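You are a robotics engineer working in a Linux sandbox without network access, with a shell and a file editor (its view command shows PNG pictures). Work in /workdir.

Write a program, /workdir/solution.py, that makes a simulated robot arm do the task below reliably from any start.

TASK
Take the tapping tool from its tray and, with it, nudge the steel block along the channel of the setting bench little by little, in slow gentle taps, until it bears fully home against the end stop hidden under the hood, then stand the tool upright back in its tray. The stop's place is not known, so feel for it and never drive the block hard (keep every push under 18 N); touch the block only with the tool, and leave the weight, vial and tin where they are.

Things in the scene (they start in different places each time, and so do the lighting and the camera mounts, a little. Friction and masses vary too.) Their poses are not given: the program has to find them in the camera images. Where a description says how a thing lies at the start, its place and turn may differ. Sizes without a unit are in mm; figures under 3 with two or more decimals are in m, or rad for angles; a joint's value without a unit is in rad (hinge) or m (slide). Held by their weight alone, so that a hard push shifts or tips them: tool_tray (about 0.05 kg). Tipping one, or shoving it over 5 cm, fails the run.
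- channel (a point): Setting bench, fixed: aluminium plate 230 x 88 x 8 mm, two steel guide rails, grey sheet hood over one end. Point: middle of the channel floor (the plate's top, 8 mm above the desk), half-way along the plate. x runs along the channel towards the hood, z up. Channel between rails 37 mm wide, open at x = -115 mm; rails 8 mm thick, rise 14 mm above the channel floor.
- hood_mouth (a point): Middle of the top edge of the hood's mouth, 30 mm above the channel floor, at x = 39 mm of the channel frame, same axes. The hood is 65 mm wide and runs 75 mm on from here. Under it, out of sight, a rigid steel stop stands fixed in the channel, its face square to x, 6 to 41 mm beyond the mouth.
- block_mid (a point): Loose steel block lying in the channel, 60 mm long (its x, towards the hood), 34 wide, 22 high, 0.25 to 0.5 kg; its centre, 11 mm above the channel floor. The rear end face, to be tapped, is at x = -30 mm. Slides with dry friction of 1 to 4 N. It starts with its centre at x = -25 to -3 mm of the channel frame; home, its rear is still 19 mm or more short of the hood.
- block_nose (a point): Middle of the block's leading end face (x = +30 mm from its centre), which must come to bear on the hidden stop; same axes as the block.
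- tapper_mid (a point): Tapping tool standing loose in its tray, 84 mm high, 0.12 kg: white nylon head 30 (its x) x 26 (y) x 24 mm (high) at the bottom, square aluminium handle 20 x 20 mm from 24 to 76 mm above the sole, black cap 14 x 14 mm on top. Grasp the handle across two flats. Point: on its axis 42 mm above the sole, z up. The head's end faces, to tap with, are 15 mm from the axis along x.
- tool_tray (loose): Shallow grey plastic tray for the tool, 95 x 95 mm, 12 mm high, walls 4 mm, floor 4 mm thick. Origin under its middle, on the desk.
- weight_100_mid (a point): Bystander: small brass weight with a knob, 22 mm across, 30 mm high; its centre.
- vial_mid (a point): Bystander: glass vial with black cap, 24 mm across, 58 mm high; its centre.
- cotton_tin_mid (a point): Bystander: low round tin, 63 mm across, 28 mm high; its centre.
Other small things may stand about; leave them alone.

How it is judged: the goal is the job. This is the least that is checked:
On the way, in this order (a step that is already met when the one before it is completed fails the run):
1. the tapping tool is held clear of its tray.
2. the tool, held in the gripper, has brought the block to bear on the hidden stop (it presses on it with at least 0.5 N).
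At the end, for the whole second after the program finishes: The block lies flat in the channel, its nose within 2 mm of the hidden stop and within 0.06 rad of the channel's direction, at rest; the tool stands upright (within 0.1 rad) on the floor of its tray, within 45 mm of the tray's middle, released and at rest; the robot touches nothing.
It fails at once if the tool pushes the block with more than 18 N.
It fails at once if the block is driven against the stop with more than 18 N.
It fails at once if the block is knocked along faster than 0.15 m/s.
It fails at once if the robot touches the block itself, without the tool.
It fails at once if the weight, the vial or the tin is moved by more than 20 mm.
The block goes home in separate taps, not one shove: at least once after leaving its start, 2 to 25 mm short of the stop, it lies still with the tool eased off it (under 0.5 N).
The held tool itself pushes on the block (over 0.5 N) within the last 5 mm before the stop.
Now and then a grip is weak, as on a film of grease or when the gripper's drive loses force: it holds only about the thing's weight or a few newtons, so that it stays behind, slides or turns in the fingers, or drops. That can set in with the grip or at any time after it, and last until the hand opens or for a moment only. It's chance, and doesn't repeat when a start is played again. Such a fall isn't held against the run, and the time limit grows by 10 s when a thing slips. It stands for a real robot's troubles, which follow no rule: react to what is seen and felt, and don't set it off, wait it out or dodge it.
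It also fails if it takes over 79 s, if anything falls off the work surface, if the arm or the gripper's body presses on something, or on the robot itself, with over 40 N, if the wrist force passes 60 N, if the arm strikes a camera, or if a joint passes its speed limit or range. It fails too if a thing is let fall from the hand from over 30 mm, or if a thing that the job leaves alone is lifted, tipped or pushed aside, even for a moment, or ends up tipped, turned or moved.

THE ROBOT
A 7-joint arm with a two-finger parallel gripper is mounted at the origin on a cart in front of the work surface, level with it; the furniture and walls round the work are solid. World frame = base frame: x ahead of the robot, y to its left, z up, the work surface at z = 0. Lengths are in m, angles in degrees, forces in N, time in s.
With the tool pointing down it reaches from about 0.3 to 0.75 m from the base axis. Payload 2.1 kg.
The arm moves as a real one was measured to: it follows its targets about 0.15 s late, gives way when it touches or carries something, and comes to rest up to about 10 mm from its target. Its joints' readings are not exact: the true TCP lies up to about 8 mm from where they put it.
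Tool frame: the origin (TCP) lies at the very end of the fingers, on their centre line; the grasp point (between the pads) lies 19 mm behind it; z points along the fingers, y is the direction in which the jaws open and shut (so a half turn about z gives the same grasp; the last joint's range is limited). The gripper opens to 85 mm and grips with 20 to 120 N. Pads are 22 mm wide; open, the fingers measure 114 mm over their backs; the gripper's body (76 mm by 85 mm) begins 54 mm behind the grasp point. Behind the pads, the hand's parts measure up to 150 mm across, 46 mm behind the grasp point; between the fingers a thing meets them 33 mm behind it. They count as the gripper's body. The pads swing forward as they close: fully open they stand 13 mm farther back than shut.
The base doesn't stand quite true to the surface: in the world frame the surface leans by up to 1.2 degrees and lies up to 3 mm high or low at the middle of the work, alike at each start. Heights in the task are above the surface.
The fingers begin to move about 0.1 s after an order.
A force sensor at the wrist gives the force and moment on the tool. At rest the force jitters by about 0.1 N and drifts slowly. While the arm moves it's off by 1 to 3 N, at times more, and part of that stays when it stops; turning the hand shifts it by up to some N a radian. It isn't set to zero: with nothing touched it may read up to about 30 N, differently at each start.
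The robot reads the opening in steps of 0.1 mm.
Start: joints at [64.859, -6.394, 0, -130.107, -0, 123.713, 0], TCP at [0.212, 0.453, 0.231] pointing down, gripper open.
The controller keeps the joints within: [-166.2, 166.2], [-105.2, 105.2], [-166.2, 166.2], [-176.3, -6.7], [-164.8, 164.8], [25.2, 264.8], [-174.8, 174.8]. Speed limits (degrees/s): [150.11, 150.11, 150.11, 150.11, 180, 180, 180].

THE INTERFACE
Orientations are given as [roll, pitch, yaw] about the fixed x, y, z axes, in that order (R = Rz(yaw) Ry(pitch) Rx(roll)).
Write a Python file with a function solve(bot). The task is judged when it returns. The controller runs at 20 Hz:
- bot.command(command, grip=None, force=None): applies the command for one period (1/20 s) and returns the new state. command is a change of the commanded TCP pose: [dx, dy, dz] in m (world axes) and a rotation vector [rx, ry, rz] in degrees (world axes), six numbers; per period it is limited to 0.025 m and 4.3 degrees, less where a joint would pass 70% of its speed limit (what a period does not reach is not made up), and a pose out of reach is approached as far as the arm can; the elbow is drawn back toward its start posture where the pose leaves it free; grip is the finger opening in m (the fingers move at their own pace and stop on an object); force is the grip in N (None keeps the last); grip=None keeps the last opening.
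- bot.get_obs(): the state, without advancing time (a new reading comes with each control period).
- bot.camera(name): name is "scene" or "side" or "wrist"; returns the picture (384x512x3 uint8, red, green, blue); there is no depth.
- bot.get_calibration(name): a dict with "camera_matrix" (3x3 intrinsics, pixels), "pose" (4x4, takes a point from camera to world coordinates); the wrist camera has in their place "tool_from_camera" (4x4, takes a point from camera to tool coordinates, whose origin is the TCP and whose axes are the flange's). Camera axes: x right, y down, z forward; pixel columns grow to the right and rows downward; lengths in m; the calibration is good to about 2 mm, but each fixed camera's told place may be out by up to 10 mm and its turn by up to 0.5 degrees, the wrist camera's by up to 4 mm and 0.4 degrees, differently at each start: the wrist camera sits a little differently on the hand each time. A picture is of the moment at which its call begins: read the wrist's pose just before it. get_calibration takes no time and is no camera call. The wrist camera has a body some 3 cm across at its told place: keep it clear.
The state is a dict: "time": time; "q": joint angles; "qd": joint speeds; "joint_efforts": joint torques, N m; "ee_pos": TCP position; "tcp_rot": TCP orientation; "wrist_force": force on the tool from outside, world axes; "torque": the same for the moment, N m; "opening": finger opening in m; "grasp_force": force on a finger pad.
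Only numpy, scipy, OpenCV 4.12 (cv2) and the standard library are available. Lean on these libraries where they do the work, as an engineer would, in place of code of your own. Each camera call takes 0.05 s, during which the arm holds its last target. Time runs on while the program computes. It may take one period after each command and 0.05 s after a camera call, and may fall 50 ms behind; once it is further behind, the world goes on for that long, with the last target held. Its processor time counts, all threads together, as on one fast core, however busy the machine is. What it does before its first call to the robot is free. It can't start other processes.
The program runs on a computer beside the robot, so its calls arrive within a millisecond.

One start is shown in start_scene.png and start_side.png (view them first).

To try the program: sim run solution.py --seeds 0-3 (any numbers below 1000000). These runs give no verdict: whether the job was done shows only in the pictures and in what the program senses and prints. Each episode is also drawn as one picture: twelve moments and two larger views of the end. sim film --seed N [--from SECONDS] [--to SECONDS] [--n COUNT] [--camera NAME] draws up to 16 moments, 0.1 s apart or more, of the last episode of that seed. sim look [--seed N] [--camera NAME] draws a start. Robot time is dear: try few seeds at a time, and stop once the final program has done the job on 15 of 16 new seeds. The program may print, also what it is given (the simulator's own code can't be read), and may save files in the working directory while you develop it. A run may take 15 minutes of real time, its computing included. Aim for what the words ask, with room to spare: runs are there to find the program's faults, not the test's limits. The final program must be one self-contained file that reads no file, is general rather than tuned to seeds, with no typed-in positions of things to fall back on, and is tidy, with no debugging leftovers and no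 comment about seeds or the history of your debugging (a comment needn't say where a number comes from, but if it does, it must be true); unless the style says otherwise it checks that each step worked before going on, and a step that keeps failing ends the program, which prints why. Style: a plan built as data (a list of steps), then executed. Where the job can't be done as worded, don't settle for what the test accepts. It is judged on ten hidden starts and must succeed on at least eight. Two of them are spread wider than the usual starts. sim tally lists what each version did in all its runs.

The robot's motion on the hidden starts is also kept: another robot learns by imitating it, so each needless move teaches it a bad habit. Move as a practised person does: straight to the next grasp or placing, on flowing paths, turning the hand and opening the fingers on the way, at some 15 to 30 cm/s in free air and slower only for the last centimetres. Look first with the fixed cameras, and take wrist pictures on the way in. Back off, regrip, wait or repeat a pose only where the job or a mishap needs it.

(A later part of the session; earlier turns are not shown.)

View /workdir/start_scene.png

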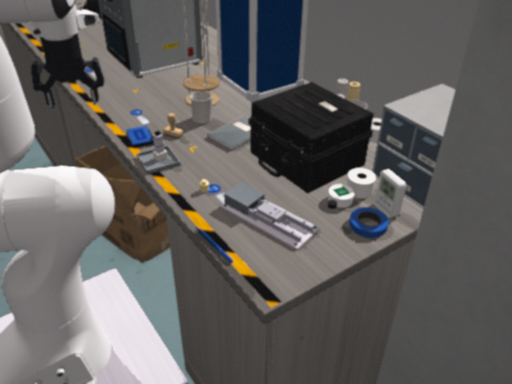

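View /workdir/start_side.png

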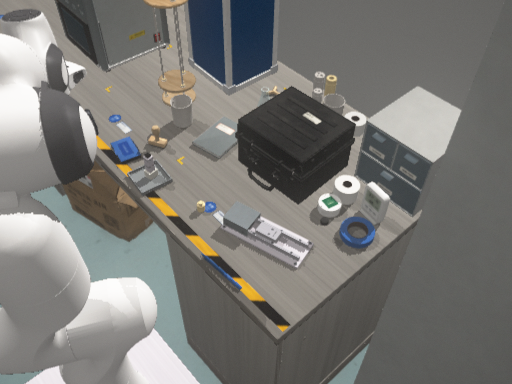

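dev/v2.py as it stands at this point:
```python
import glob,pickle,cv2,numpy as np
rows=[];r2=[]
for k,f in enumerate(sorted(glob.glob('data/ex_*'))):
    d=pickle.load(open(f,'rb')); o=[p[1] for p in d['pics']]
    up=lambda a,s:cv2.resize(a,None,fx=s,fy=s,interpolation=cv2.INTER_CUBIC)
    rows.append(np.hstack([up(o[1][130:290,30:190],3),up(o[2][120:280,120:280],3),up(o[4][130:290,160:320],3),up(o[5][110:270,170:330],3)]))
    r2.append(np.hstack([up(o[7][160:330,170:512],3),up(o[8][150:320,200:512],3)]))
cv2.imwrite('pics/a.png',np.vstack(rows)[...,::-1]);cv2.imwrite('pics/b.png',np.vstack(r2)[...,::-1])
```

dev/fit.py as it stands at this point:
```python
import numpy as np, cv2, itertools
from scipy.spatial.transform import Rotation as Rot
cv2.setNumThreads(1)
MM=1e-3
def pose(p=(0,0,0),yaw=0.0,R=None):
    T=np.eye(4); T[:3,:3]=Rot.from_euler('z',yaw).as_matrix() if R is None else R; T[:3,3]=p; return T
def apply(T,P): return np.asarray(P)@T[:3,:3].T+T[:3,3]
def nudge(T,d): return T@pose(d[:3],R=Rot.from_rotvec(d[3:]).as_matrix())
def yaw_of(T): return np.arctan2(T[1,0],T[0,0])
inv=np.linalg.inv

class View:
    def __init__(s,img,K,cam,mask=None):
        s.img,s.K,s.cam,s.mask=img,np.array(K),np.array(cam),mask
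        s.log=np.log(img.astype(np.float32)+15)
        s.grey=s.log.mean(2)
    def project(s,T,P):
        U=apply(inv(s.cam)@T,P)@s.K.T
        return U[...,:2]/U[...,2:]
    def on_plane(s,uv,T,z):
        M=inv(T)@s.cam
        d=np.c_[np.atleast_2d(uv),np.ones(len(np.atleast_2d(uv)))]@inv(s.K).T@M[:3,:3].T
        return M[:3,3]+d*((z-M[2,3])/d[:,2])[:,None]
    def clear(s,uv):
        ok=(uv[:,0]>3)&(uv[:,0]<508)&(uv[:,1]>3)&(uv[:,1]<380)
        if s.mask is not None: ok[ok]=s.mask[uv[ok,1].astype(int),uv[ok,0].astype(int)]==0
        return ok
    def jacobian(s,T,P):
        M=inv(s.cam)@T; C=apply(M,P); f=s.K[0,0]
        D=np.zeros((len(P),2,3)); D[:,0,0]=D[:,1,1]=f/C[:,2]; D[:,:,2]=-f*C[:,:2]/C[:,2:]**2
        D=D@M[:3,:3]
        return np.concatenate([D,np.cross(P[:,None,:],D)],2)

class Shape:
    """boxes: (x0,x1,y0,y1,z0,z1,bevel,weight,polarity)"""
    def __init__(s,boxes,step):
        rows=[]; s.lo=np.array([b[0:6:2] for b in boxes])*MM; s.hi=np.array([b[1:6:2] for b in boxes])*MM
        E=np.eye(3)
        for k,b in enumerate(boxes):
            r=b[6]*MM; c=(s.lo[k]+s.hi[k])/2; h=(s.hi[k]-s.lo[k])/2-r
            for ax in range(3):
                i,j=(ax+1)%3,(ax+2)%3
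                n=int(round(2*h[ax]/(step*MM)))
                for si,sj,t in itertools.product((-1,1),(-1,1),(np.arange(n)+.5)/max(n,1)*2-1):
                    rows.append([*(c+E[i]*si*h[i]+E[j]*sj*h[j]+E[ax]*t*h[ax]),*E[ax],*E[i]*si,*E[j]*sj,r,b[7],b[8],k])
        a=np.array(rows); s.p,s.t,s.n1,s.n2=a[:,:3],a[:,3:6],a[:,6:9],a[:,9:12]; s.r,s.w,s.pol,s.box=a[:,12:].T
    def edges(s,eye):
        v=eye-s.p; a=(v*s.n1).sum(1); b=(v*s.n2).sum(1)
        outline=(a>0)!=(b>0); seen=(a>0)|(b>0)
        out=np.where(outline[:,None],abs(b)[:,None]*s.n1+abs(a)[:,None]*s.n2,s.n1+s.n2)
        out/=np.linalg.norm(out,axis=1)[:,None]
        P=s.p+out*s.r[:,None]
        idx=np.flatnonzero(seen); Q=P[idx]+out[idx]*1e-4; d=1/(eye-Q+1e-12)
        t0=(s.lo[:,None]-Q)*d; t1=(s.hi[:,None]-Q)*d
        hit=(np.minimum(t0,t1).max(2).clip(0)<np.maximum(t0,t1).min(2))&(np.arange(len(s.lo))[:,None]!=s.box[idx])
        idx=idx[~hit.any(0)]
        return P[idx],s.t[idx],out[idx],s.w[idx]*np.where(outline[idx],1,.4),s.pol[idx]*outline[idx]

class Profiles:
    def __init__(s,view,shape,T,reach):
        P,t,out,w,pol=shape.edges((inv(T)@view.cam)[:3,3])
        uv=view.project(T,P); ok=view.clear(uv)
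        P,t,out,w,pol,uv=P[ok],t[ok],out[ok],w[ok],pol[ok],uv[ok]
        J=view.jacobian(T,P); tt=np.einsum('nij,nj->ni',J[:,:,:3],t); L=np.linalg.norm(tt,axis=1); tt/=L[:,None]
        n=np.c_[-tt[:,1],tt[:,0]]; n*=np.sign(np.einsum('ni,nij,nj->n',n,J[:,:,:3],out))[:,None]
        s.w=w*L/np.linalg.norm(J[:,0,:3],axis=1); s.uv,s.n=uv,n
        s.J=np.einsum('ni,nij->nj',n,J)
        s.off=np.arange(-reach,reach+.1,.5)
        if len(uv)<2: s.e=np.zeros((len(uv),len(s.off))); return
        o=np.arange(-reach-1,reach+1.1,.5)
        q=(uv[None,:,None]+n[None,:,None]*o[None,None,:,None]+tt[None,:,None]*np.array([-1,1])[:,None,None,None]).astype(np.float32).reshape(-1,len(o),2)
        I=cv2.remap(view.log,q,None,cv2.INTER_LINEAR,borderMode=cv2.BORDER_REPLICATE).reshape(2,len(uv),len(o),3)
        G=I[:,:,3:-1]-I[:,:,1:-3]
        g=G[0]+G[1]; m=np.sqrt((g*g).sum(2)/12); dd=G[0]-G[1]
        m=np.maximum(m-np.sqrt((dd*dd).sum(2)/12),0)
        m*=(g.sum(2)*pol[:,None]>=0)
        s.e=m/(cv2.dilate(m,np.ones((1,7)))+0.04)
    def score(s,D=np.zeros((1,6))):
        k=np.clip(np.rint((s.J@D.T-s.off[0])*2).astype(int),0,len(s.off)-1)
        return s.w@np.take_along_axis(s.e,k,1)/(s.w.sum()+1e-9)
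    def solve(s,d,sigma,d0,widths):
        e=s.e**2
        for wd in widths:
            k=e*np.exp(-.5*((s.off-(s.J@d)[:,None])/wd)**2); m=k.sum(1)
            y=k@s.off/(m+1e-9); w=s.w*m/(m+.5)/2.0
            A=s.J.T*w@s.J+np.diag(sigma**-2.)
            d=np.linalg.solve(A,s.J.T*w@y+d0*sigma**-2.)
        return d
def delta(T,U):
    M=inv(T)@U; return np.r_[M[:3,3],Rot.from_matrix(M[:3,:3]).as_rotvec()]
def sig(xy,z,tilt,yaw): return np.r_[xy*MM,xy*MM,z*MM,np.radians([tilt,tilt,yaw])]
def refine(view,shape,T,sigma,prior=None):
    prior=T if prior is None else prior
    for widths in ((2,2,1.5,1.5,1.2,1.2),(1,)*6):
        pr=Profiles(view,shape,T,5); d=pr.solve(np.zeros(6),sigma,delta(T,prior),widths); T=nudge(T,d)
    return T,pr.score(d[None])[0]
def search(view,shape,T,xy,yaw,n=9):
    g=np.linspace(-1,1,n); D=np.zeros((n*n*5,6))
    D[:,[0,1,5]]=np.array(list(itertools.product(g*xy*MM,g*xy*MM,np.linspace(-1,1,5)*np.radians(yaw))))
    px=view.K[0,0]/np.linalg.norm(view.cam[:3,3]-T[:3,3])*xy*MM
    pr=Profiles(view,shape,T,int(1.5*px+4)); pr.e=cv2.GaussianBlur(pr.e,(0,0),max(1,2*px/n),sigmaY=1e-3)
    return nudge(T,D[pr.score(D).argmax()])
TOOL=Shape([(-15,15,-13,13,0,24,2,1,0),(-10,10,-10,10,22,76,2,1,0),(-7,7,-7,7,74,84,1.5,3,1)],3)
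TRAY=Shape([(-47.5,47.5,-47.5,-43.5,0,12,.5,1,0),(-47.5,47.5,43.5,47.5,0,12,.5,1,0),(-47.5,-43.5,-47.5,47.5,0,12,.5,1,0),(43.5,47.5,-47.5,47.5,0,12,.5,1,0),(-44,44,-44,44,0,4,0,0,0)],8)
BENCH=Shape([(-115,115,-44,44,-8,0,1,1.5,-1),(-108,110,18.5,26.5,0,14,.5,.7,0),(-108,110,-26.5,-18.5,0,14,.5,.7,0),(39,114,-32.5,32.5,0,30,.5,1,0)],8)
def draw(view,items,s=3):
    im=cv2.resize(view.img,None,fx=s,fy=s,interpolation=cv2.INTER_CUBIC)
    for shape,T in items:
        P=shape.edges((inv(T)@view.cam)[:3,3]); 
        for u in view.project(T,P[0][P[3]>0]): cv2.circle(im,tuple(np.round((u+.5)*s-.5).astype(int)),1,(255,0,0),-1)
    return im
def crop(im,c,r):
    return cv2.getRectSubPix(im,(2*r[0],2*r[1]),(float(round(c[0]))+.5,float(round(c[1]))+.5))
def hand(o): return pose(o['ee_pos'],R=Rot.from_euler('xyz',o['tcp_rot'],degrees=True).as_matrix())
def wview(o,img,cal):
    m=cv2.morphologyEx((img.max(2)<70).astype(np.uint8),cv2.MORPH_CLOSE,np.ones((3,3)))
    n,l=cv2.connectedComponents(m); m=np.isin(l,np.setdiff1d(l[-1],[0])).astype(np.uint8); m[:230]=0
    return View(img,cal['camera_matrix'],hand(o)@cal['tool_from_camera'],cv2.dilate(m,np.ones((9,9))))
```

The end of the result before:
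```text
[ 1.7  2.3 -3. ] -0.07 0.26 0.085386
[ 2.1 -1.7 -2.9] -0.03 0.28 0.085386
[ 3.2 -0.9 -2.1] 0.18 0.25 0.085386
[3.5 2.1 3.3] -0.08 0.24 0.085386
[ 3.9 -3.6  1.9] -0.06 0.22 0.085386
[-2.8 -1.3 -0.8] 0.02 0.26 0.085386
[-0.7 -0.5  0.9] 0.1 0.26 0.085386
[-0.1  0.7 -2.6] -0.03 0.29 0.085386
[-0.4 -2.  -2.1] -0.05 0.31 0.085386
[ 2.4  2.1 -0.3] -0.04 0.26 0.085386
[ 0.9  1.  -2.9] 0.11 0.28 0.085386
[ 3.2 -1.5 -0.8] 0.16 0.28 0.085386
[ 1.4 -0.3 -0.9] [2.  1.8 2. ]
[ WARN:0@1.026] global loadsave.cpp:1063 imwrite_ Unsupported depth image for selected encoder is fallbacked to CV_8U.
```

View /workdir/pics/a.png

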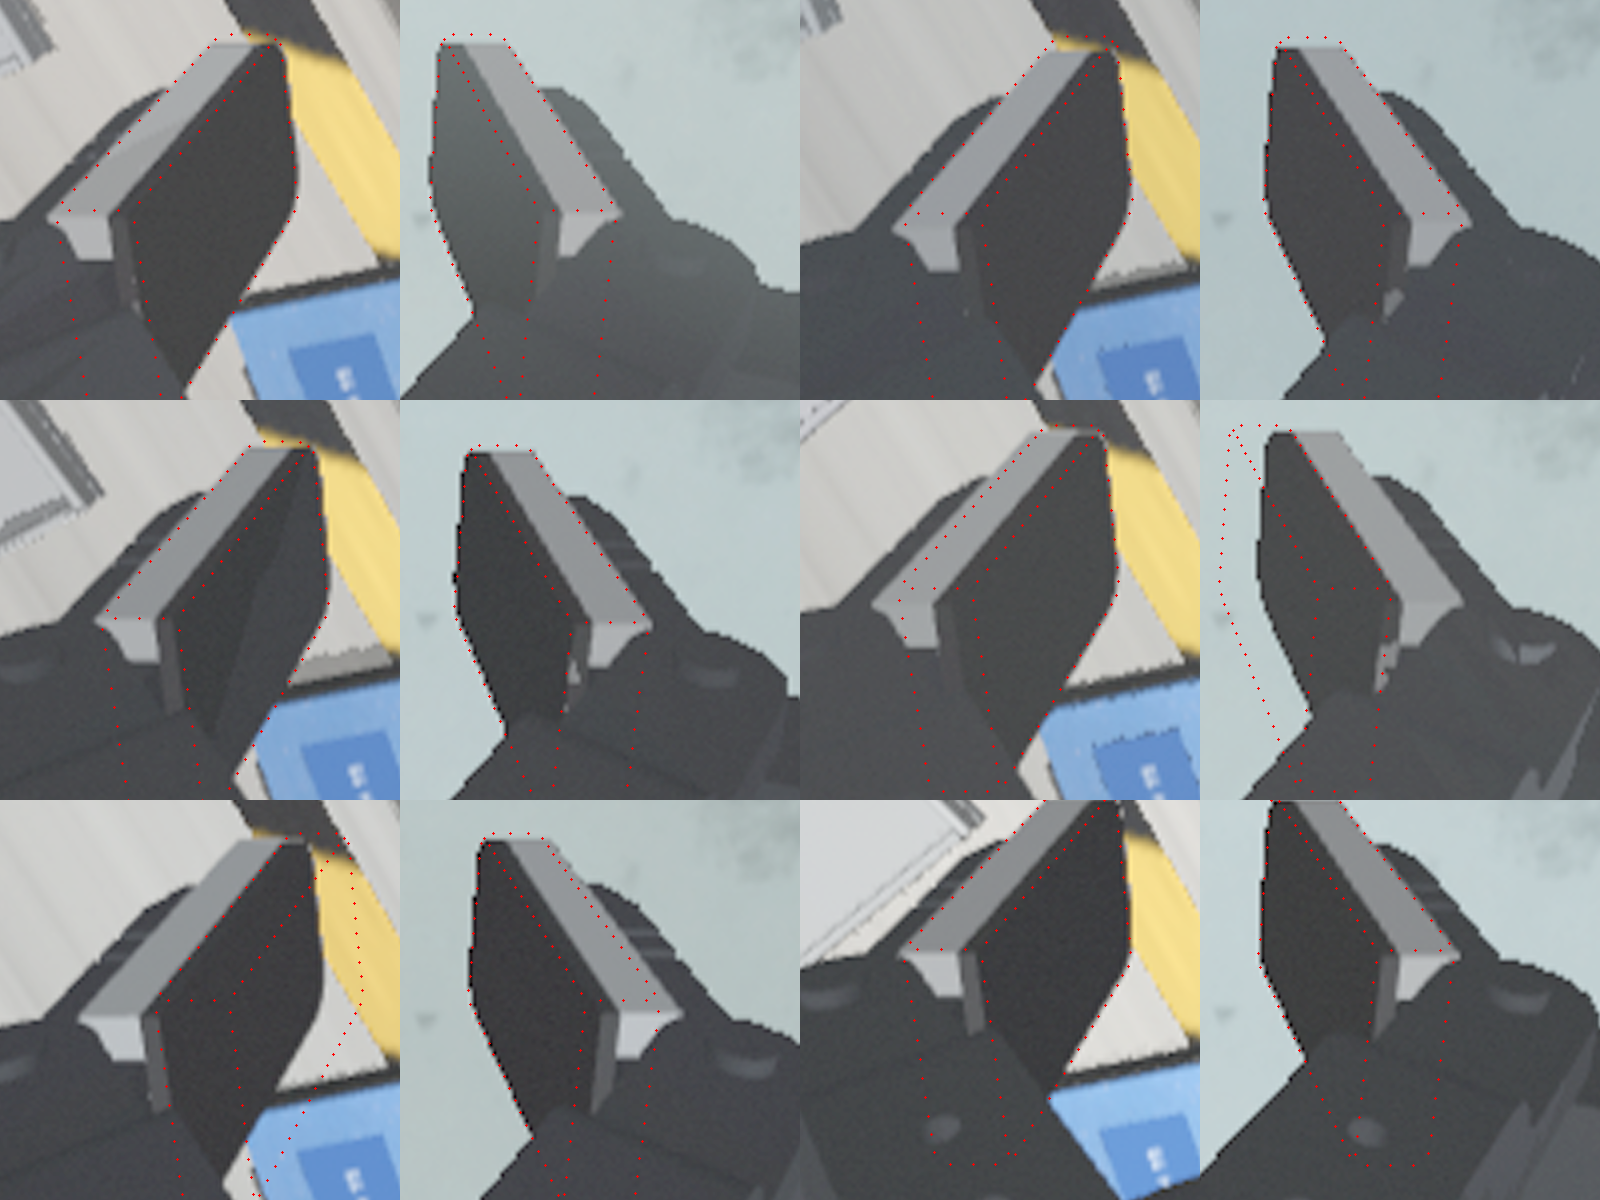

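```bash
cd /workdir; cat > dev/t4.py <<'E'
import sys; sys.path.insert(0,'dev')
from fit import *
import glob,pickle
fs=sorted(glob.glob('data/ex_*'))
r=[]
for k,i,p,e in [(0,1,[494.9,399.4,6.8],[.2,-.6,90]),(1,1,[504.5,404.6,4.3],[.3,.4,15.8]),(2,1,[503.2,438.7,.3],[.8,-.5,101.9]),(0,5,[495.2,398.2,3.9],[.3,-.2,87.9]),(0,4,[490.6,401,4.3],[-.6,.3,88.2]),(1,5,[500.2,401.5,3.4],[.5,.2,16.5])]:
    d=pickle.load(open(fs[k],'rb')); v=wview(*d['pics'][i],d['cal']); T=pose(np.array(p)*MM,R=Rot.from_euler('xyz',e,degrees=True).as_matrix())
    eye=(inv(T)@v.cam)[:3,3]; T=T@pose(yaw=np.round(np.arctan2(eye[1],eye[0])/(np.pi/2))*np.pi/2)
    Z,Y=np.meshgrid(np.arange(90,0,-.1),np.arange(-15,15,.1),indexing='ij')
    uv=v.project(T,np.stack([Z*0+10,Y,Z],-1)*MM).astype('f'); im=cv2.remap(v.img,uv,None,cv2.INTER_CUBIC)
    for z in range(0,90,10): cv2.putText(im,'- %d'%z,(0,int((90-z)*10)+4),0,.4,(255,0,0))
    r.append(im)
cv2.imwrite('pics/a.png',np.hstack(r)[...,::-1])
E
python3 dev/t4.py
```

View /workdir/pics/a.png

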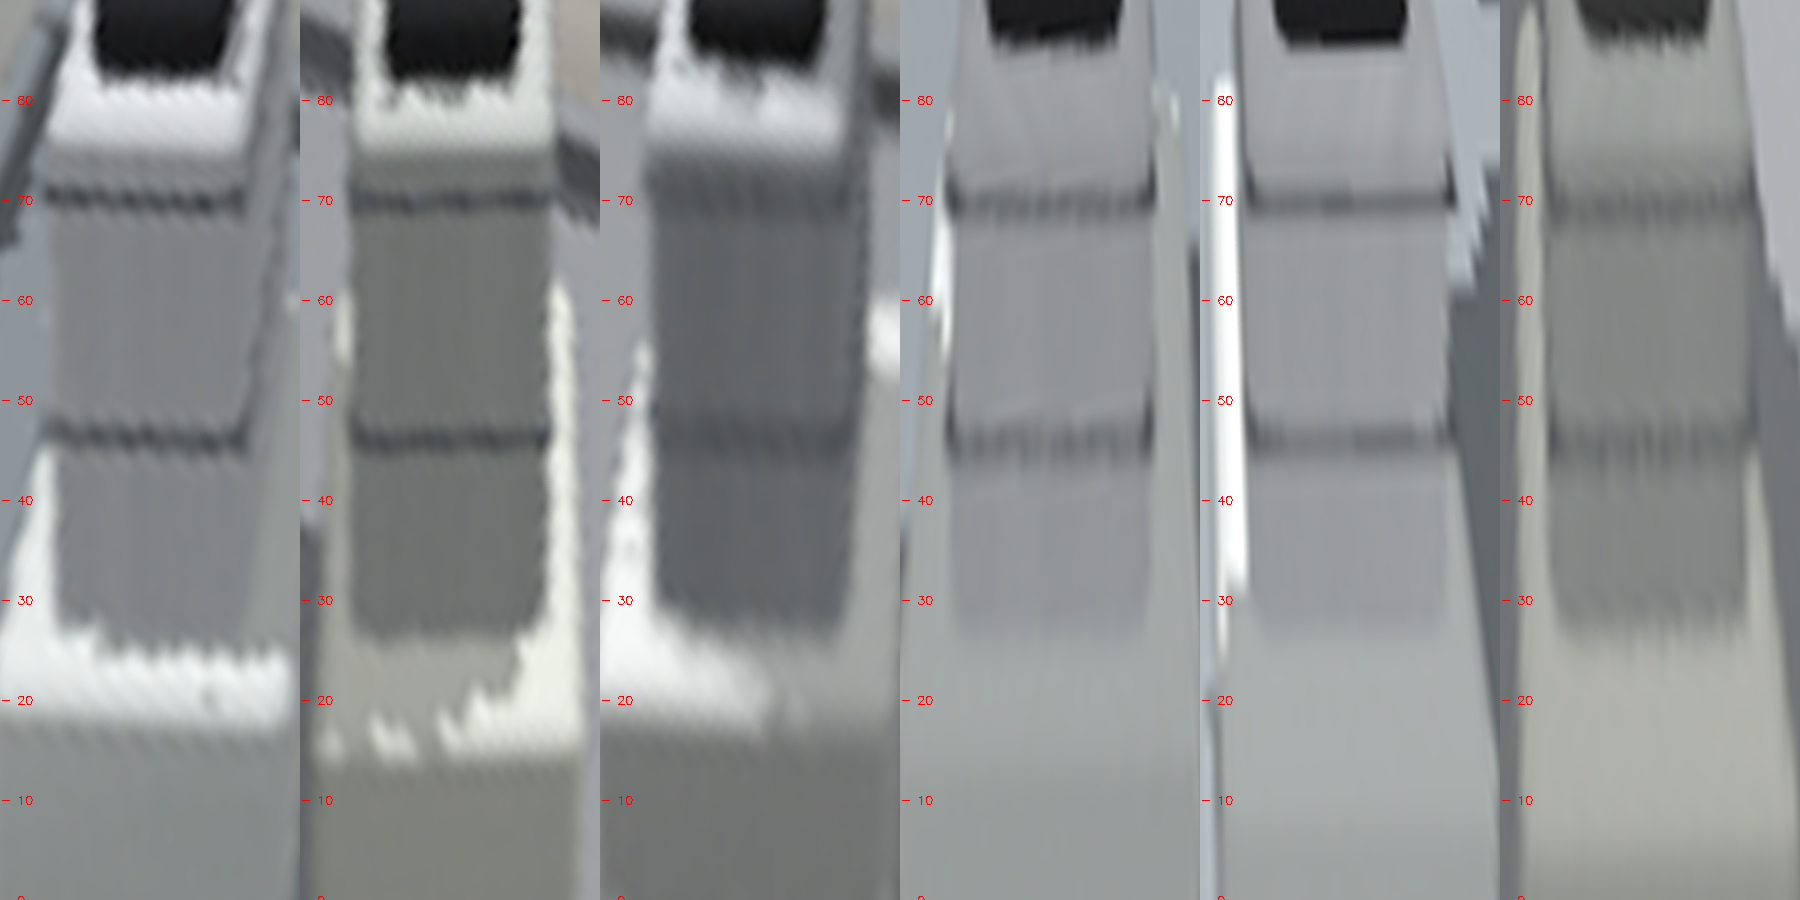

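```bash
cd /workdir; cat > dev/p1_vision.py <<'E'
"""Tap a steel block home against a hidden stop with a hand-held tapping tool.

The fixed cameras find the tray and the bench roughly; wrist pictures taken on
the way in fix them to about a millimetre.  The job itself is the list PLAN at
the end of this file.  Poses are 4x4 matrices, lengths are in metres.
"""
import itertools
from collections import namedtuple

import cv2
import numpy as np
from numpy.linalg import inv, norm
from scipy.spatial.transform import Rotation

cv2.setNumThreads(1)

MM = 1e-3
PERIOD = 0.05


# ---------------------------------------------------------------- geometry

def pose(p=(0, 0, 0), yaw=0.0, rot=None):
    T = np.eye(4)
    c, s = np.cos(np.radians(yaw)), np.sin(np.radians(yaw))
    T[:3, :3] = [[c, -s, 0], [s, c, 0], [0, 0, 1]] if rot is None else rot
    T[:3, 3] = p
    return T


def apply(T, points):
    return np.asarray(points) @ T[:3, :3].T + T[:3, 3]


def nudge(T, d):
    """T moved by d = (shift, rotation vector), both in its own axes."""
    return T @ pose(d[:3], rot=Rotation.from_rotvec(d[3:]).as_matrix())


def offset(T, U):
    """The d for which nudge(T, d) is U."""
    M = inv(T) @ U
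    return np.r_[M[:3, 3], Rotation.from_matrix(M[:3, :3]).as_rotvec()]


def spread(x, y, z, rx, ry, rz):
    """Ranges for the six parts of an offset, given in mm and degrees."""
    return np.r_[np.array([x, y, z]) * MM, np.radians([rx, ry, rz])]


def yaw_of(T):
    return np.degrees(np.arctan2(T[1, 0], T[0, 0]))


def wrap(degrees):
    return (degrees + 180) % 360 - 180


# ------------------------------------------------------------ object models

# Extent and edge radius in mm.  shade: +1 darker, -1 brighter than its surroundings.
Box = namedtuple("Box", "x y z bevel weight shade", defaults=(0.5, 1.0, 0))
GROOVE = 2  # the shade of a thin dark line


class Shape:
    """An object made of boxes, as points sampled along its edges."""

    def __init__(self, boxes, step, grooves=()):
        extent = np.array([b[:3] for b in boxes]) * MM
        self.lo, self.hi = extent[..., 0], extent[..., 1]
        self.corners = np.array([c for e in extent for c in itertools.product(*e)])
        axes, rows = np.eye(3), []
        for k, b in enumerate(boxes):
            mid = extent[k].mean(1)
            half = self.hi[k] - mid - b.bevel * MM
            for a, si, sj in itertools.product(range(3), (-1, 1), (-1, 1)):
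                n1, n2 = si * axes[a - 1], sj * axes[a - 2]
                count = max(1, round(2 * half[a] / (step * MM)))
                for t in (2 * np.arange(count) + 1) / count - 1:
                    rows.append([*(mid + half * (n1 + n2 + t * axes[a])), *axes[a],
                                 *n1, *n2, b.bevel * MM, b.weight, b.shade, k])
        for (k, z), a, side in itertools.product(grooves, (0, 1), (-1, 1)):
            n = side * axes[a]
            for t in np.linspace(-0.7, 0.7, 6):
                p = self.hi[k] * (n + t * axes[1 - a]) + axes[2] * z * MM
                rows.append([*p, *axes[1 - a], *n, *n, 0, 2.0, GROOVE, k])
        rows = np.array(rows)
        self.point, self.along, self.n1, self.n2 = np.split(rows[:, :12], 4, axis=1)
        self.bevel, self.weight, self.shade, self.box = rows[:, 12:].T

    def edges(self, eye):
        """Points seen from eye, with edge direction, outward direction, weight, shade."""
        a, b = (((eye - self.point) * n).sum(1) for n in (self.n1, self.n2))
        outline, groove = (a > 0) != (b > 0), self.shade == GROOVE
        out = np.where(outline[:, None],
                       abs(b)[:, None] * self.n1 + abs(a)[:, None] * self.n2,
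                       self.n1 + self.n2)
        out /= norm(out, axis=1)[:, None]
        point = self.point + out * self.bevel[:, None]
        weight = self.weight * np.where(outline | groove, 1, 0.4 * (self.shade <= 0))
        i = np.flatnonzero(((a > 0) | (b > 0)) & (weight > 0))
        start = point[i] + 0.1 * MM * out[i]
        t0, t1 = ((side[:, None] - start) / (eye - start + 1e-12) for side in (self.lo, self.hi))
        hidden = np.minimum(t0, t1).max(2).clip(0) < np.maximum(t0, t1).min(2)
        hidden &= np.arange(len(self.lo))[:, None] != self.box[i]
        i = i[~hidden.any(0)]
        return point[i], self.along[i], out[i], weight[i], (self.shade * (outline | groove))[i]


TOOL = Shape([Box((-15, 15), (-13, 13), (0, 24), 2, 1.5),
              Box((-10, 10), (-10, 10), (24, 76), 2),
              Box((-7, 7), (-7, 7), (75, 84), 1.5, 2, 1)], 3, grooves=[(1, 46), (1, 70)])
TRAY = Shape([Box((-47.5, 47.5), (-47.5, -43.5), (0, 12)),
              Box((-47.5, 47.5), (43.5, 47.5), (0, 12)),
              Box((-47.5, -43.5), (-47.5, 47.5), (0, 12)),
              Box((43.5, 47.5), (-47.5, 47.5), (0, 12)),
              Box((-44, 44), (-44, 44), (0, 4), weight=0)], 8)
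BENCH = Shape([Box((-115, 115), (-44, 44), (-8, 0), 1, 1.5, -1),
               Box((-109, 110), (18.5, 26.5), (0, 14), weight=0.7),
               Box((-109, 110), (-26.5, -18.5), (0, 14), weight=0.7),
               Box((39, 114), (-32.5, 32.5), (0, 30))], 8)
OPEN_PADS = Shape([Box((-10.6, 10.6), (42.7, 44.6), (-49, -13), 0.3, 1, 1),
                   Box((-10.6, 10.6), (-44.6, -42.7), (-49, -13), 0.3, 1, 1)], 3)
SCREWS = MM * np.array([(x, y, 14.5) for x in (-85, -30, 25) for y in (-22.5, 22.5)]
                       + [(x, y, 1) for x in (-106, 106) for y in (-37, 37)])
BLOCK_TOP, BLOCK_LENGTH = 22 * MM, 60 * MM
BLOCK_DOTS = (24 * MM, 9 * MM)  # two dots on its top: ahead of the rear face, either side
CAP_HEIGHT, TAP_FACE, TRAY_FLOOR = 82 * MM, 15 * MM, 4 * MM


# ------------------------------------------------------------ model fitting

class View:
    """A picture with its camera's pose, and a mask of what the hand hides."""

    def __init__(self, image, matrix, camera):
        self.image, self.matrix, self.camera = image, np.array(matrix), np.array(camera)
        self.log = np.log(image.astype(np.float32) + 15)
        self.grey = cv2.cvtColor(self.log, cv2.COLOR_RGB2GRAY)
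        self.hidden = np.zeros(image.shape[:2], np.uint8)

    def project(self, T, points):
        h = apply(inv(self.camera) @ T, points) @ self.matrix.T
        return h[..., :2] / h[..., 2:]

    def on_plane(self, pixels, T, z):
        """Where the pixels' rays meet height z, in the frame T."""
        M = inv(T) @ self.camera
        rays = np.c_[pixels, np.ones(len(pixels))] @ inv(self.matrix).T @ M[:3, :3].T
        return M[:3, 3] + rays * ((z - M[2, 3]) / rays[:, 2:])

    def scale(self, point):
        """Pixels per metre at a point."""
        return self.matrix[0, 0] / max(apply(inv(self.camera), point)[2], 0.05)

    def shows(self, pixels):
        ok = ((pixels > 3) & (pixels < np.array(self.hidden.shape[::-1]) - 4)).all(1)
        ok[ok] = self.hidden[pixels[ok, 1].astype(int), pixels[ok, 0].astype(int)] == 0
        return ok

    def jacobian(self, T, points):
        """Pixel motion of the points per unit of nudge(T, d)."""
        M = inv(self.camera) @ T
        c = apply(M, points)
        d = np.zeros((len(points), 2, 3))
        d[:, 0, 0] = d[:, 1, 1] = 1 / c[:, 2]
        d[:, :, 2] = -c[:, :2] / c[:, 2:] ** 2
        d = self.matrix[0, 0] * d @ M[:3, :3]
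        return np.concatenate([d, np.cross(points[:, None], d)], 2)

    def hide(self, T, points):
        hull = cv2.convexHull(np.int32(self.project(T, points)))
        cv2.fillConvexPoly(self.hidden, hull, 1)


class EdgeScan:
    """Edge strength (0..1) across each projected model edge, up to reach pixels off it."""

    def __init__(self, view, shape, T, reach):
        edges = shape.edges((inv(T) @ view.camera)[:3, 3])
        pixels = view.project(T, edges[0])
        ok = view.shows(pixels)
        point, along, out, weight, shade = (e[ok] for e in edges)
        jac = view.jacobian(T, point)
        tangent = np.einsum("nij,nj->ni", jac[..., :3], along)
        length = norm(tangent, axis=1) + 1e-9
        tangent /= length[:, None]
        normal = tangent[:, ::-1] * [-1, 1]
        normal[np.einsum("ni,nij,nj->n", normal, jac[..., :3], out) < 0] *= -1
        self.jac = np.einsum("ni,nij->nj", normal, jac)
        self.weight = weight * length / norm(jac[:, 0, :3], axis=1)
        self.seen = ok.mean() if len(ok) else 0.0
        self.shift = np.arange(-reach, reach + 0.1, 0.5)
        self.strength = np.zeros((len(point), len(self.shift)), np.float32)
        if not ok.any():
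            return
        line = pixels[ok, None] + normal[:, None] * np.arange(-reach - 1.5, reach + 1.6, 0.5)[:, None]
        a, b = (cv2.remap(view.log, np.float32(line + s * tangent[:, None]), None,
                          cv2.INTER_LINEAR, borderMode=cv2.BORDER_REPLICATE) for s in (-1, 1))
        mean, skew = (a + b) / 2, (a - b) / 2
        step = mean[:, 4:-2] - mean[:, 2:-4]
        edge = (norm(step, axis=2) - norm(skew[:, 4:-2] - skew[:, 2:-4], axis=2)).clip(0)
        edge *= step.sum(2) * shade[:, None] >= 0
        dip = (np.minimum(mean[:, 6:], mean[:, :-6]) - mean[:, 3:-3]).sum(2).clip(0)
        edge = np.where(shade[:, None] == GROOVE, dip, edge)
        self.strength = edge / (cv2.dilate(edge, np.ones((1, 7))) + 0.07)

    def score(self, offsets):
        k = np.rint((self.jac @ offsets.T - self.shift[0]) * 2).astype(int)
        found = np.take_along_axis(self.strength, k.clip(0, len(self.shift) - 1), 1)
        return self.weight @ found / (self.weight.sum() + 1e-9)

    def align(self, prior, sigma, widths):
        """Reweighted least squares, drawing each point to the edges within a shrinking window."""
        d = np.zeros(6)
        for width in widths:
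            pull = self.strength ** 2 * np.exp(-0.5 * ((self.shift - (self.jac @ d)[:, None]) / width) ** 2)
            mass = pull.sum(1)
            weighted = self.jac.T * (0.5 * self.weight * mass / (mass + 0.5))
            d = np.linalg.solve(weighted @ self.jac + np.diag(sigma ** -2),
                                weighted @ (pull @ self.shift / (mass + 1e-9)) + prior / sigma ** 2)
        return d


def search(view, shape, T, ranges, counts):
    """The best of a grid of small offsets from T."""
    grid = [np.linspace(-r, r, n) if n > 1 else [0] for r, n in zip(ranges, counts)]
    offsets = np.stack(np.meshgrid(*grid), -1).reshape(-1, 6)
    pixels = view.scale(T[:3, 3]) * ranges[:3].max()
    scan = EdgeScan(view, shape, T, int(1.5 * pixels + 4))
    if scan.seen:
        scan.strength = cv2.GaussianBlur(scan.strength, (0, 0), max(1, 2 * pixels / max(counts)), sigmaY=1e-3)
    return nudge(T, offsets[scan.score(offsets).argmax()])


def refine(view, shape, T, sigma, prior=None):
    """Fit a shape near T, held to the prior within sigma.  Returns (score, pose)."""
    prior = T if prior is None else prior
    for widths in ((2, 2, 1.5, 1.5, 1.2, 1.2), (1, 1, 1, 1)):
        scan = EdgeScan(view, shape, T, 5)
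        d = scan.align(offset(T, prior), sigma, widths)
        T = nudge(T, d)
    return scan.score(d[None])[0] * min(1, 2 * scan.seen), T


def best(fits):
    return max(fits, key=lambda fit: fit[0])


# ------------------------------------------------------------ fixed cameras

REACH = (0.27, 0.80, -0.60, 0.72)  # x and y limits of the desk area searched


def top_view(view, values, z, res):
    """A picture's values redrawn on the horizontal plane at height z."""
    M = view.matrix @ inv(view.camera)[:3]
    H = np.c_[M[:, :2] * res, M @ [REACH[0], REACH[2], z, 1]]
    size = (int((REACH[1] - REACH[0]) / res), int((REACH[3] - REACH[2]) / res))
    return cv2.warpPerspective(values, H, size, borderMode=cv2.BORDER_REPLICATE,
                               flags=cv2.INTER_LINEAR | cv2.WARP_INVERSE_MAP)


def stencil(rects, yaw, half, res):
    """A turned filter kernel of sum 1, painted from rectangles (x0, x1, y0, y1 in mm, value)."""
    n = int(half / res)
    kernel = np.zeros((2 * n + 1, 2 * n + 1), np.uint8)
    for x0, x1, y0, y1, value in rects:
        p = apply(pose(yaw=yaw), [(x0, y0, 0), (x1, y0, 0), (x1, y1, 0), (x0, y1, 0)])
        cv2.fillConvexPoly(kernel, np.int32(np.rint((p[:, :2] * MM / res + n) * 16)), value, cv2.LINE_AA, 4)
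    return np.float32(kernel / kernel.sum())


def kernels(plus, minus, yaws, half, res):
    return {yaw: stencil(plus, yaw, half, res) - stencil(minus, yaw, half, res) for yaw in yaws}


TRAY_RES, BENCH_RES = 3 * MM, 6 * MM
TRAY_RIMS = kernels([(-48, 48, -48, 48, 255), (-41, 41, -41, 41, 0)],
                    [(-60, 60, -60, 60, 255), (-51, 51, -51, 51, 0), (-38, 38, -38, 38, 160)],
                    np.arange(0, 90, 7.5), 0.085, TRAY_RES)
BENCH_PLATES = kernels([(-77, 77, -42, 42, 255), (-77, 77, -24, 24, 100)],
                       [(-92, 92, -58, 58, 255), (-92, 92, -47, 47, 0)],
                       np.arange(0, 180, 7.5), 0.11, BENCH_RES)
PLATE_MIDDLE = -38 * MM  # of the part that the hood leaves bare


def sweep(values, turned):
    """Best response of the turned kernels at each cell, and the yaw that gave it."""
    scores = np.array([cv2.filter2D(values, -1, k) for k in turned.values()])
    return scores.max(0), np.array(list(turned))[scores.argmax(0)]


def peak_near(scores, cell, radius):
    mask = cv2.circle(np.zeros(scores.shape, np.uint8), cell, int(radius), 1, -1)
    return cv2.minMaxLoc(scores, mask)[3]


def shared_peaks(maps, res):
    """Yield each map's cell for the places on which the cameras agree, best first."""
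    slack = int(0.018 / res)
    total = sum(cv2.dilate(m, np.ones((2 * slack + 1,) * 2)) + 0.05 * m for m in maps)
    while True:
        cell = cv2.minMaxLoc(total)[3]
        yield [peak_near(m, cell, 1.5 * slack) for m in maps]
        cv2.circle(total, cell, int(0.07 / res), -1, -1)


def place(cell, res, z):
    return np.array([REACH[0] + cell[0] * res, REACH[2] + cell[1] * res, z])


def mean_pose(poses):
    return nudge(poses[0], np.mean([offset(poses[0], T) for T in poses], 0))


def dark_spots(view, size):
    return cv2.morphologyEx(view.grey, cv2.MORPH_BLACKHAT, np.ones((size, size)))


def survey_tray(views):
    """A dark square rim with a black cap over it.  Returns (score, tray, tool)."""
    rims = [sweep(top_view(v, dark_spots(v, 5).clip(0, 0.4), 8 * MM, TRAY_RES), TRAY_RIMS) for v in views]
    caps = [top_view(v, cv2.GaussianBlur(dark_spots(v, 11), (0, 0), 1.2), TRAY_FLOOR + CAP_HEIGHT, TRAY_RES)
            for v in views]
    maps = [rim + 0.1 * cv2.dilate(cap, np.ones((17, 17))).clip(0, 0.8) for (rim, _), cap in zip(rims, caps)]
    cells = next(shared_peaks(maps, TRAY_RES))
    tray = np.mean([place(c, TRAY_RES, 0) for c in cells], 0)
    tool = np.mean([place(peak_near(cap, c, 0.04 / TRAY_RES), TRAY_RES, TRAY_FLOOR)
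                    for cap, c in zip(caps, cells)], 0)
    score = np.mean([m[c[::-1]] for m, c in zip(maps, cells)])
    return score, pose(tray, rims[0][1][cells[0][::-1]]), pose(tool)


def survey_bench(views):
    """A bright plate, checked against the whole bench both ways round.  Returns (score, bench)."""
    plates = []
    for view in views:
        top = top_view(view, view.log.min(2), 10 * MM, BENCH_RES)
        plates.append(sweep(np.clip((top - np.percentile(top, 75) - 0.05) / 0.25, 0, 1), BENCH_PLATES))
    found = []
    for cells in itertools.islice(shared_peaks([p[0] for p in plates], BENCH_RES), 4):
        for turn in (0, 180):
            fits, yaw = [], plates[0][1][cells[0][::-1]] + turn
            for view, cell in zip(views, cells):
                T = pose(place(cell, BENCH_RES, 8 * MM), yaw) @ pose((-PLATE_MIDDLE, 0, 0))
                T = search(view, BENCH, T, spread(24, 10, 0, 0, 0, 6), (13, 7, 1, 1, 1, 5))
                fits.append(refine(view, BENCH, T, spread(10, 10, 0.1, 0.1, 0.1, 5)))
            found.append((np.mean([f[0] for f in fits]), mean_pose([f[1] for f in fits])))
        if best(found)[0] > 0.4:
            break
    return best(found)


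# ------------------------------------------------------------- wrist camera

def hide_hand(view):
    """Mask the black parts that reach in from the picture's lower edge."""
    dark = np.uint8(view.grey < np.log(85))
    dark[:225] = 0
    dark = cv2.morphologyEx(dark, cv2.MORPH_OPEN, np.ones((5, 5)))
    labels = cv2.connectedComponents(dark)[1]
    view.hidden |= cv2.dilate(np.uint8(np.isin(labels, labels[-1][labels[-1] > 0])), np.ones((7, 7)))


def true_mount(view):
    """The wrist camera's pose on the hand, from a view (in hand axes) of the open pads."""
    T = search(view, OPEN_PADS, pose(), spread(5, 5, 4, 0, 0, 0), (11, 11, 5, 1, 1, 1))
    score, T = refine(view, OPEN_PADS, T, spread(3, 3, 3, 0.01, 0.01, 0.2))
    return inv(T) @ view.camera if score > 0.3 else view.camera


def find_tray(view, guess, reach):
    T = search(view, TRAY, guess, spread(reach, reach, 6, 0, 0, 5), (13, 13, 3, 1, 1, 5))
    return refine(view, TRAY, T, spread(10, 10, 6, 1, 1, 5))


def find_standing_tool(view, guess, reach, yaws):
    """Centre the model under the black cap, then fit its turn.

    Returns two (score, pose) fits, a quarter turn apart.
    """
    cap = apply(guess, (0, 0, CAP_HEIGHT))
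    scale, pixel = view.scale(cap), view.project(pose(), cap)
    r = int(scale * (reach + 20) * MM)
    window = cv2.getRectSubPix(view.grey, (2 * r + 1, 2 * r + 1), tuple(pixel))
    spots = cv2.morphologyEx(window, cv2.MORPH_BLACKHAT, np.ones((int(scale * 28 * MM) | 1,) * 2))
    spots = cv2.GaussianBlur(spots, (0, 0), scale * 4 * MM)
    pixel = pixel - r + peak_near(spots, (r, r), scale * reach * MM)
    T = guess @ pose(view.on_plane([pixel], guess, CAP_HEIGHT)[0] * [1, 1, 0])
    shifts = np.zeros((49, 6))
    shifts[:, :2] = MM * np.array(list(itertools.product(np.linspace(-2.4, 2.4, 7), repeat=2)))
    trials = []
    for yaw in yaws:
        scores = EdgeScan(view, TOOL, T @ pose(yaw=yaw), 8).score(shifts)
        trials.append((scores.max(), nudge(T @ pose(yaw=yaw), shifts[scores.argmax()])))
    sigma = spread(5, 5, 2, 1, 1, 10)
    fit = refine(view, TOOL, best(trials)[1], sigma)
    return fit, refine(view, TOOL, fit[1] @ pose(yaw=90), sigma)


def round_dots(view, radius):
    """Sub-pixel centres of dark round dots, by the determinant of the Hessian."""
    sigma = radius / np.sqrt(2)
    g = cv2.GaussianBlur(view.grey, (0, 0), sigma)
    xx, yy, xy = (cv2.Sobel(g, -1, i, j, scale=sigma ** 2 / 4) for i, j in ((2, 0), (0, 2), (1, 1)))
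    d = (xx * yy - xy * xy) * (xx + yy > 0)
    y, x = np.nonzero(((d == cv2.dilate(d, np.ones((7, 7)))) & (d > 0.055 ** 2))[1:-1, 1:-1])
    y, x = y + 1, x + 1

    def vertex(before, after):
        return 0.5 * (before - after) / (before + after - 2 * d[y, x] - 1e-12)

    dots = np.c_[x + vertex(d[y, x - 1], d[y, x + 1]), y + vertex(d[y - 1, x], d[y + 1, x])]
    return dots[view.shows(dots)]


def find_bench(view, guess, reach):
    """Fit the bench to its screw heads.  Returns (screws matched, bench, block's rear x or None)."""
    dots = round_dots(view, 2.8 * MM * view.scale(guess[:3, 3]))
    if len(dots) < 5:
        return 0, guess, None
    gaps = np.array([view.on_plane(dots, guess, s[2]) - s for s in SCREWS])
    shifts = gaps[norm(gaps, axis=2) < reach * MM]
    if not len(shifts):
        return 0, guess, None
    misses = norm(gaps[None] - shifts[:, None, None], axis=3).min(2)
    T = guess @ pose(shifts[np.minimum(misses, 5 * MM).sum(1).argmin()])
    prior, sigma = T, spread(10, 10, 6, 0.7, 0.7, 2)
    for width in (5, 3, 2, 1.5, 1, 1):
        errors = dots[None] - view.project(T, SCREWS)[:, None]
        errors = errors[np.arange(len(SCREWS)), norm(errors, axis=2).argmin(1)]
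        weight = np.repeat(4 * np.exp(-0.5 * (norm(errors, axis=1) / width) ** 2), 2)
        jac = view.jacobian(T, SCREWS).reshape(-1, 6)
        T = nudge(T, np.linalg.solve(jac.T * weight @ jac + np.diag(sigma ** -2),
                                     jac.T * weight @ errors.ravel() + offset(T, prior) / sigma ** 2))
    return (norm(errors, axis=1) < 1.5).sum(), T, block_rear(view.on_plane(dots, T, BLOCK_TOP))


def block_rear(dots):
    """The rear face's x, from the pair of dots on the block's top (in bench axes)."""
    ahead, side = BLOCK_DOTS
    dots = dots[(dots[:, 0] > -75 * MM) & (dots[:, 0] < 39 * MM)]
    left, right = (dots[abs(dots[:, 1] - y) < 2.5 * MM] for y in (side, -side))
    pairs = [(norm(a - b - [0, 2 * side, 0]), (a[0] + b[0]) / 2) for a in left for b in right]
    return min(pairs)[1] - ahead if pairs and min(pairs)[0] < 1.3 * MM else None
E
cat > dev/t5.py <<'E'
import sys; sys.path.insert(0,'dev')
from p1_vision import *
import glob,pickle,time
np.set_printoptions(precision=1,suppress=True,linewidth=200)
def hand(o): return pose(o['ee_pos'],rot=Rotation.from_euler('xyz',o['tcp_rot'],degrees=True).as_matrix())
f6=lambda T:np.r_[T[:3,3]*1e3,Rotation.from_matrix(T[:3,:3]).as_euler('xyz',degrees=True)]
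A=[]
for f in sorted(glob.glob('data/cap*')):
    d=pickle.load(open(f,'rb')); vs=[View(d[n],d[n+'_cal']['camera_matrix'],d[n+'_cal']['pose']) for n in('side','scene')]
    t=time.process_time(); a=survey_tray(vs); t1=time.process_time(); b=survey_bench(vs); t2=time.process_time()
    c=d['wrist_cal']; v=View(d['wrist'],c['camera_matrix'],c['tool_from_camera']); m=true_mount(v); A.append((m-v.camera)[:3,3]*1e3)
    print('%.2f'%a[0],f6(a[1])[[0,1,5]],f6(a[2])[:2],'%.2f'%b[0],f6(b[1])[[0,1,5]],A[-1],'%.2f %.2f'%(t1-t,t2-t1))
print(np.mean(A,0))
for f in sorted(glob.glob('data/ex_*')):
    d=pickle.load(open(f,'rb')); c=d['cal']; vs=[View(i,k['camera_matrix'],k['pose']) for i,k in d['sh']]
    _,Y,U=survey_tray(vs); B=survey_bench(vs)[1]
    m=true_mount(View(d['pics'][0][1],c['camera_matrix'],c['tool_from_camera']))
    for i in range(1,12):
        t=time.process_time()
        o,img=d['pics'][i]; v=View(img,c['camera_matrix'],hand(o)@m); hide_hand(v)
        if i<6:
            s,y=find_tray(v,Y,16); r=find_standing_tool(v,pose(U[:3,3]-Y[:3,3]+y[:3,3]),20,range(0,90,10))
            print(i,'%.2f'%s,f6(y),*['%.2f %s'%(a,f6(b)) for a,b in sorted(r,key=lambda x:-x[0])],end=' ')
        else:
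            n,T,r=find_bench(v,B,26); print(i,n,f6(T),r and round(r*1e3,1),end=' ')
        print('%.3f'%(time.process_time()-t))
E
OMP_NUM_THREADS=1 python3 dev/t5.py
```

```text
0.31 [486. 399.   0.] [492.  394.5] 0.43 [525.9 197.7 107.2] [-1.5 -2.3  2.4] 0.15 0.14
0.26 [472.5 390.   75. ] [484.5 397.5] 0.57 [516.1  31.   70. ] [-2.1  1.6  2.9] 0.12 0.13
0.31 [492. 441.   0.] [495. 444.] 0.60 [468.  176.6  73.4] [-2.8  0.9  1. ] 0.11 0.13
0.34 [457.5 390.   15. ] [453.  391.5] 0.44 [512.1  14.1  92.8] [0.3 0.5 3.6] 0.11 0.13
0.33 [450.  316.5   7.5] [465.  316.5] 0.54 [536.5 105.1  84.6] [0.  1.7 3.3] 0.11 0.13
0.35 [457.5 435.   15. ] [469.5 426. ] 0.54 [466.1 185.3  82.4] [2.9 1.3 0.2] 0.11 0.13
0.29 [466.5 381.   82.5] [480.  391.5] 0.54 [481.3 143.8  73. ] [ 0.8  0.4 -1.2] 0.11 0.13
0.32 [436.5 277.5   0. ] [433.5 288. ] 0.52 [450.2  32.4  78.5] [-0.1 -0.8  2.6] 0.11 0.13
0.34 [486.  406.5   0. ] [481.5 397.5] 0.44 [505.6  40.5 107.7] [0.1 2.1 1.6] 0.11 0.13
0.24 [414. 438.  15.] [408. 444.] 0.56 [496.9  61.9  75.4] [-2.3 -2.1 -0.2] 0.11 0.13
0.29 [463.5 421.5   0. ] [457.5 423. ] 0.50 [484.  169.5 101.1] [-0.8 -1.   1.5] 0.11 0.13
0.26 [471. 453.  15.] [471.  457.5] 0.51 [497.2 171.2  78.4] [-3.   1.5 -1.2] 0.11 0.13
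[-0.7  0.3  1.4]
1 0.46 [485.3 387.9   0.1   0.5  -0.9  78.6] 0.59 [496.  396.7   4.3   0.   -0.3  89. ] 0.47 [496.8 395.6   4.   -0.5  -0.4  -1.5] 0.034
2 0.39 [484.9 390.9  -4.6  -0.   -0.2  78.2] 0.59 [494.8 398.1   0.1  -0.    0.3  88.1] 0.44 [495.8 397.   -0.3  -1.1  -0.7  -1. ] 0.033
3 0.41 [486.3 391.   -5.7  -0.1  -0.2  78.4] 0.59 [493.6 398.5  -0.4  -0.9   0.4  87.3] 0.44 [493.4 397.6  -1.4  -1.3  -0.7  -2.3] 0.034
4 0.41 [485.4 391.3  -4.5  -0.1  -0.1  78.4] 0.58 [492.3 398.5   2.2  -0.6   0.4  87.8] 0.40 [492.1 397.8   0.3  -1.5  -0.4  -2. ] 0.035
5 0.53 [484.  388.7  -5.2  -0.1  -0.   78.2] 0.62 [493.  395.8   2.4  -0.1   0.2  86.7] 0.42 [494.7 394.4   0.8  -1.2  -0.9  -1.6] 0.034
6 7 [525.9  28.7   9.   -0.7  -0.4  70.5] None 0.009
7 8 [526.8  26.6   5.7  -0.3   0.7  70.1] -42.9 0.009
8 8 [527.2  25.6   5.3  -0.1   0.3  69.9] -42.6 0.009
9 6 [527.   26.7   5.7   0.1   0.4  69.9] -42.6 0.009
10 6 [526.6  24.8   8.7   0.1  -0.1  70.2] -42.6 0.008
11 3 [525.7  26.1   7.8   0.2  -0.1  70.8] None 0.009
1 0.39 [496.  408.8  -4.   -0.1  -0.8  -2.6] 0.70 [502.5 403.7   0.7   0.2   0.5  14.9] 0.52 [501.4 404.3   0.4   1.4  -0.8 107.8] 0.033
2 0.54 [494.5 410.3  -6.4   0.1  -0.1  -2.1] 0.52 [499.7 405.6  -1.2   0.3   0.3  17.5] 0.42 [498.6 405.4  -1.    1.1  -0.5 107.8] 0.033
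3 0.55 [492.1 410.8  -6.    0.1   0.   -2.1] 0.56 [498.  405.5  -0.7  -0.1  -0.2  16.9] 0.48 [497.8 406.3   0.2  -0.4  -0.7 107.6] 0.034
4 0.56 [491.4 411.   -4.7   0.1   0.   -1.9] 0.57 [497.3 405.4   1.9  -0.3  -0.3  17.2] 0.47 [497.4 406.1   3.1  -0.7  -0.6 107.9] 0.032
5 0.43 [494.  408.3  -6.2   0.2  -0.1  -1.7] 0.62 [498.8 403.8   0.2   0.5   0.1  17.3] 0.43 [497.6 401.9   1.    1.2   0.4 107.1] 0.033
6 9 [529.8 201.8  10.6  -0.6  -1.2 107.8] -43.2 0.009
7 9 [531.5 200.8   7.5  -0.4  -0.1 107.6] -43.0 0.007
8 8 [531.2 200.3   8.2  -0.2   0.2 107.4] -42.9 0.007
9 6 [531.1 201.1   8.9  -0.2  -0.3 107.6] None 0.007
10 7 [531.5 200.6   9.   -0.1  -0.3 107.8] -42.7 0.007
11 5 [531.  200.3   9.4  -0.    0.2 108. ] -42.7 0.007
1 0.47 [501.1 434.   -7.1   0.2  -0.4   3.9] 0.55 [503.5 435.8  -1.4   1.3  -0.3 101.4] 0.53 [504.6 435.   -2.2  -0.6   0.9   9.5] 0.032
2 0.57 [497.8 435.2  -7.4   0.3   0.1   3.8] 0.55 [499.7 436.4  -2.2   0.7   0.3  99.5] 0.45 [500.5 436.1  -2.8  -0.7   0.4  11.2] 0.032
3 0.53 [494.2 435.4  -6.6   0.4   0.    3.7] 0.42 [497.1 437.7  -3.9  -0.4  -3.9  98.6] 0.35 [496.9 434.9  -3.7   2.    0.1   6.5] 0.032
4 0.58 [494.1 435.7  -5.9   0.5   0.    3.8] 0.62 [496.8 436.5   1.2  -0.2   0.5  99. ] 0.43 [496.5 435.7  -0.6  -1.5   0.2   8.4] 0.032
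5 0.53 [496.4 432.8  -5.5   0.1  -0.2   3.5] 0.51 [498.5 435.2   1.6   0.2  -0.7  99. ] 0.42 [498.9 436.3   0.2   1.5   0.1   9.8] 0.032
6 9 [469.8 165.4   8.7  -0.2  -0.6  73. ] -49.0 0.009
7 8 [471.7 164.7   8.2   0.    0.4  72.9] -49.1 0.008
8 8 [472.5 164.6   8.8  -0.1   0.   72.8] -48.6 0.008
9 8 [472.2 165.4   8.7  -0.3  -0.1  72.9] -48.3 0.008
10 6 [471.  161.9  11.9  -0.    0.4  73.1] -48.6 0.007
11 2 [471.1 162.5  11.8  -0.    0.1  72.8] None 0.007
```

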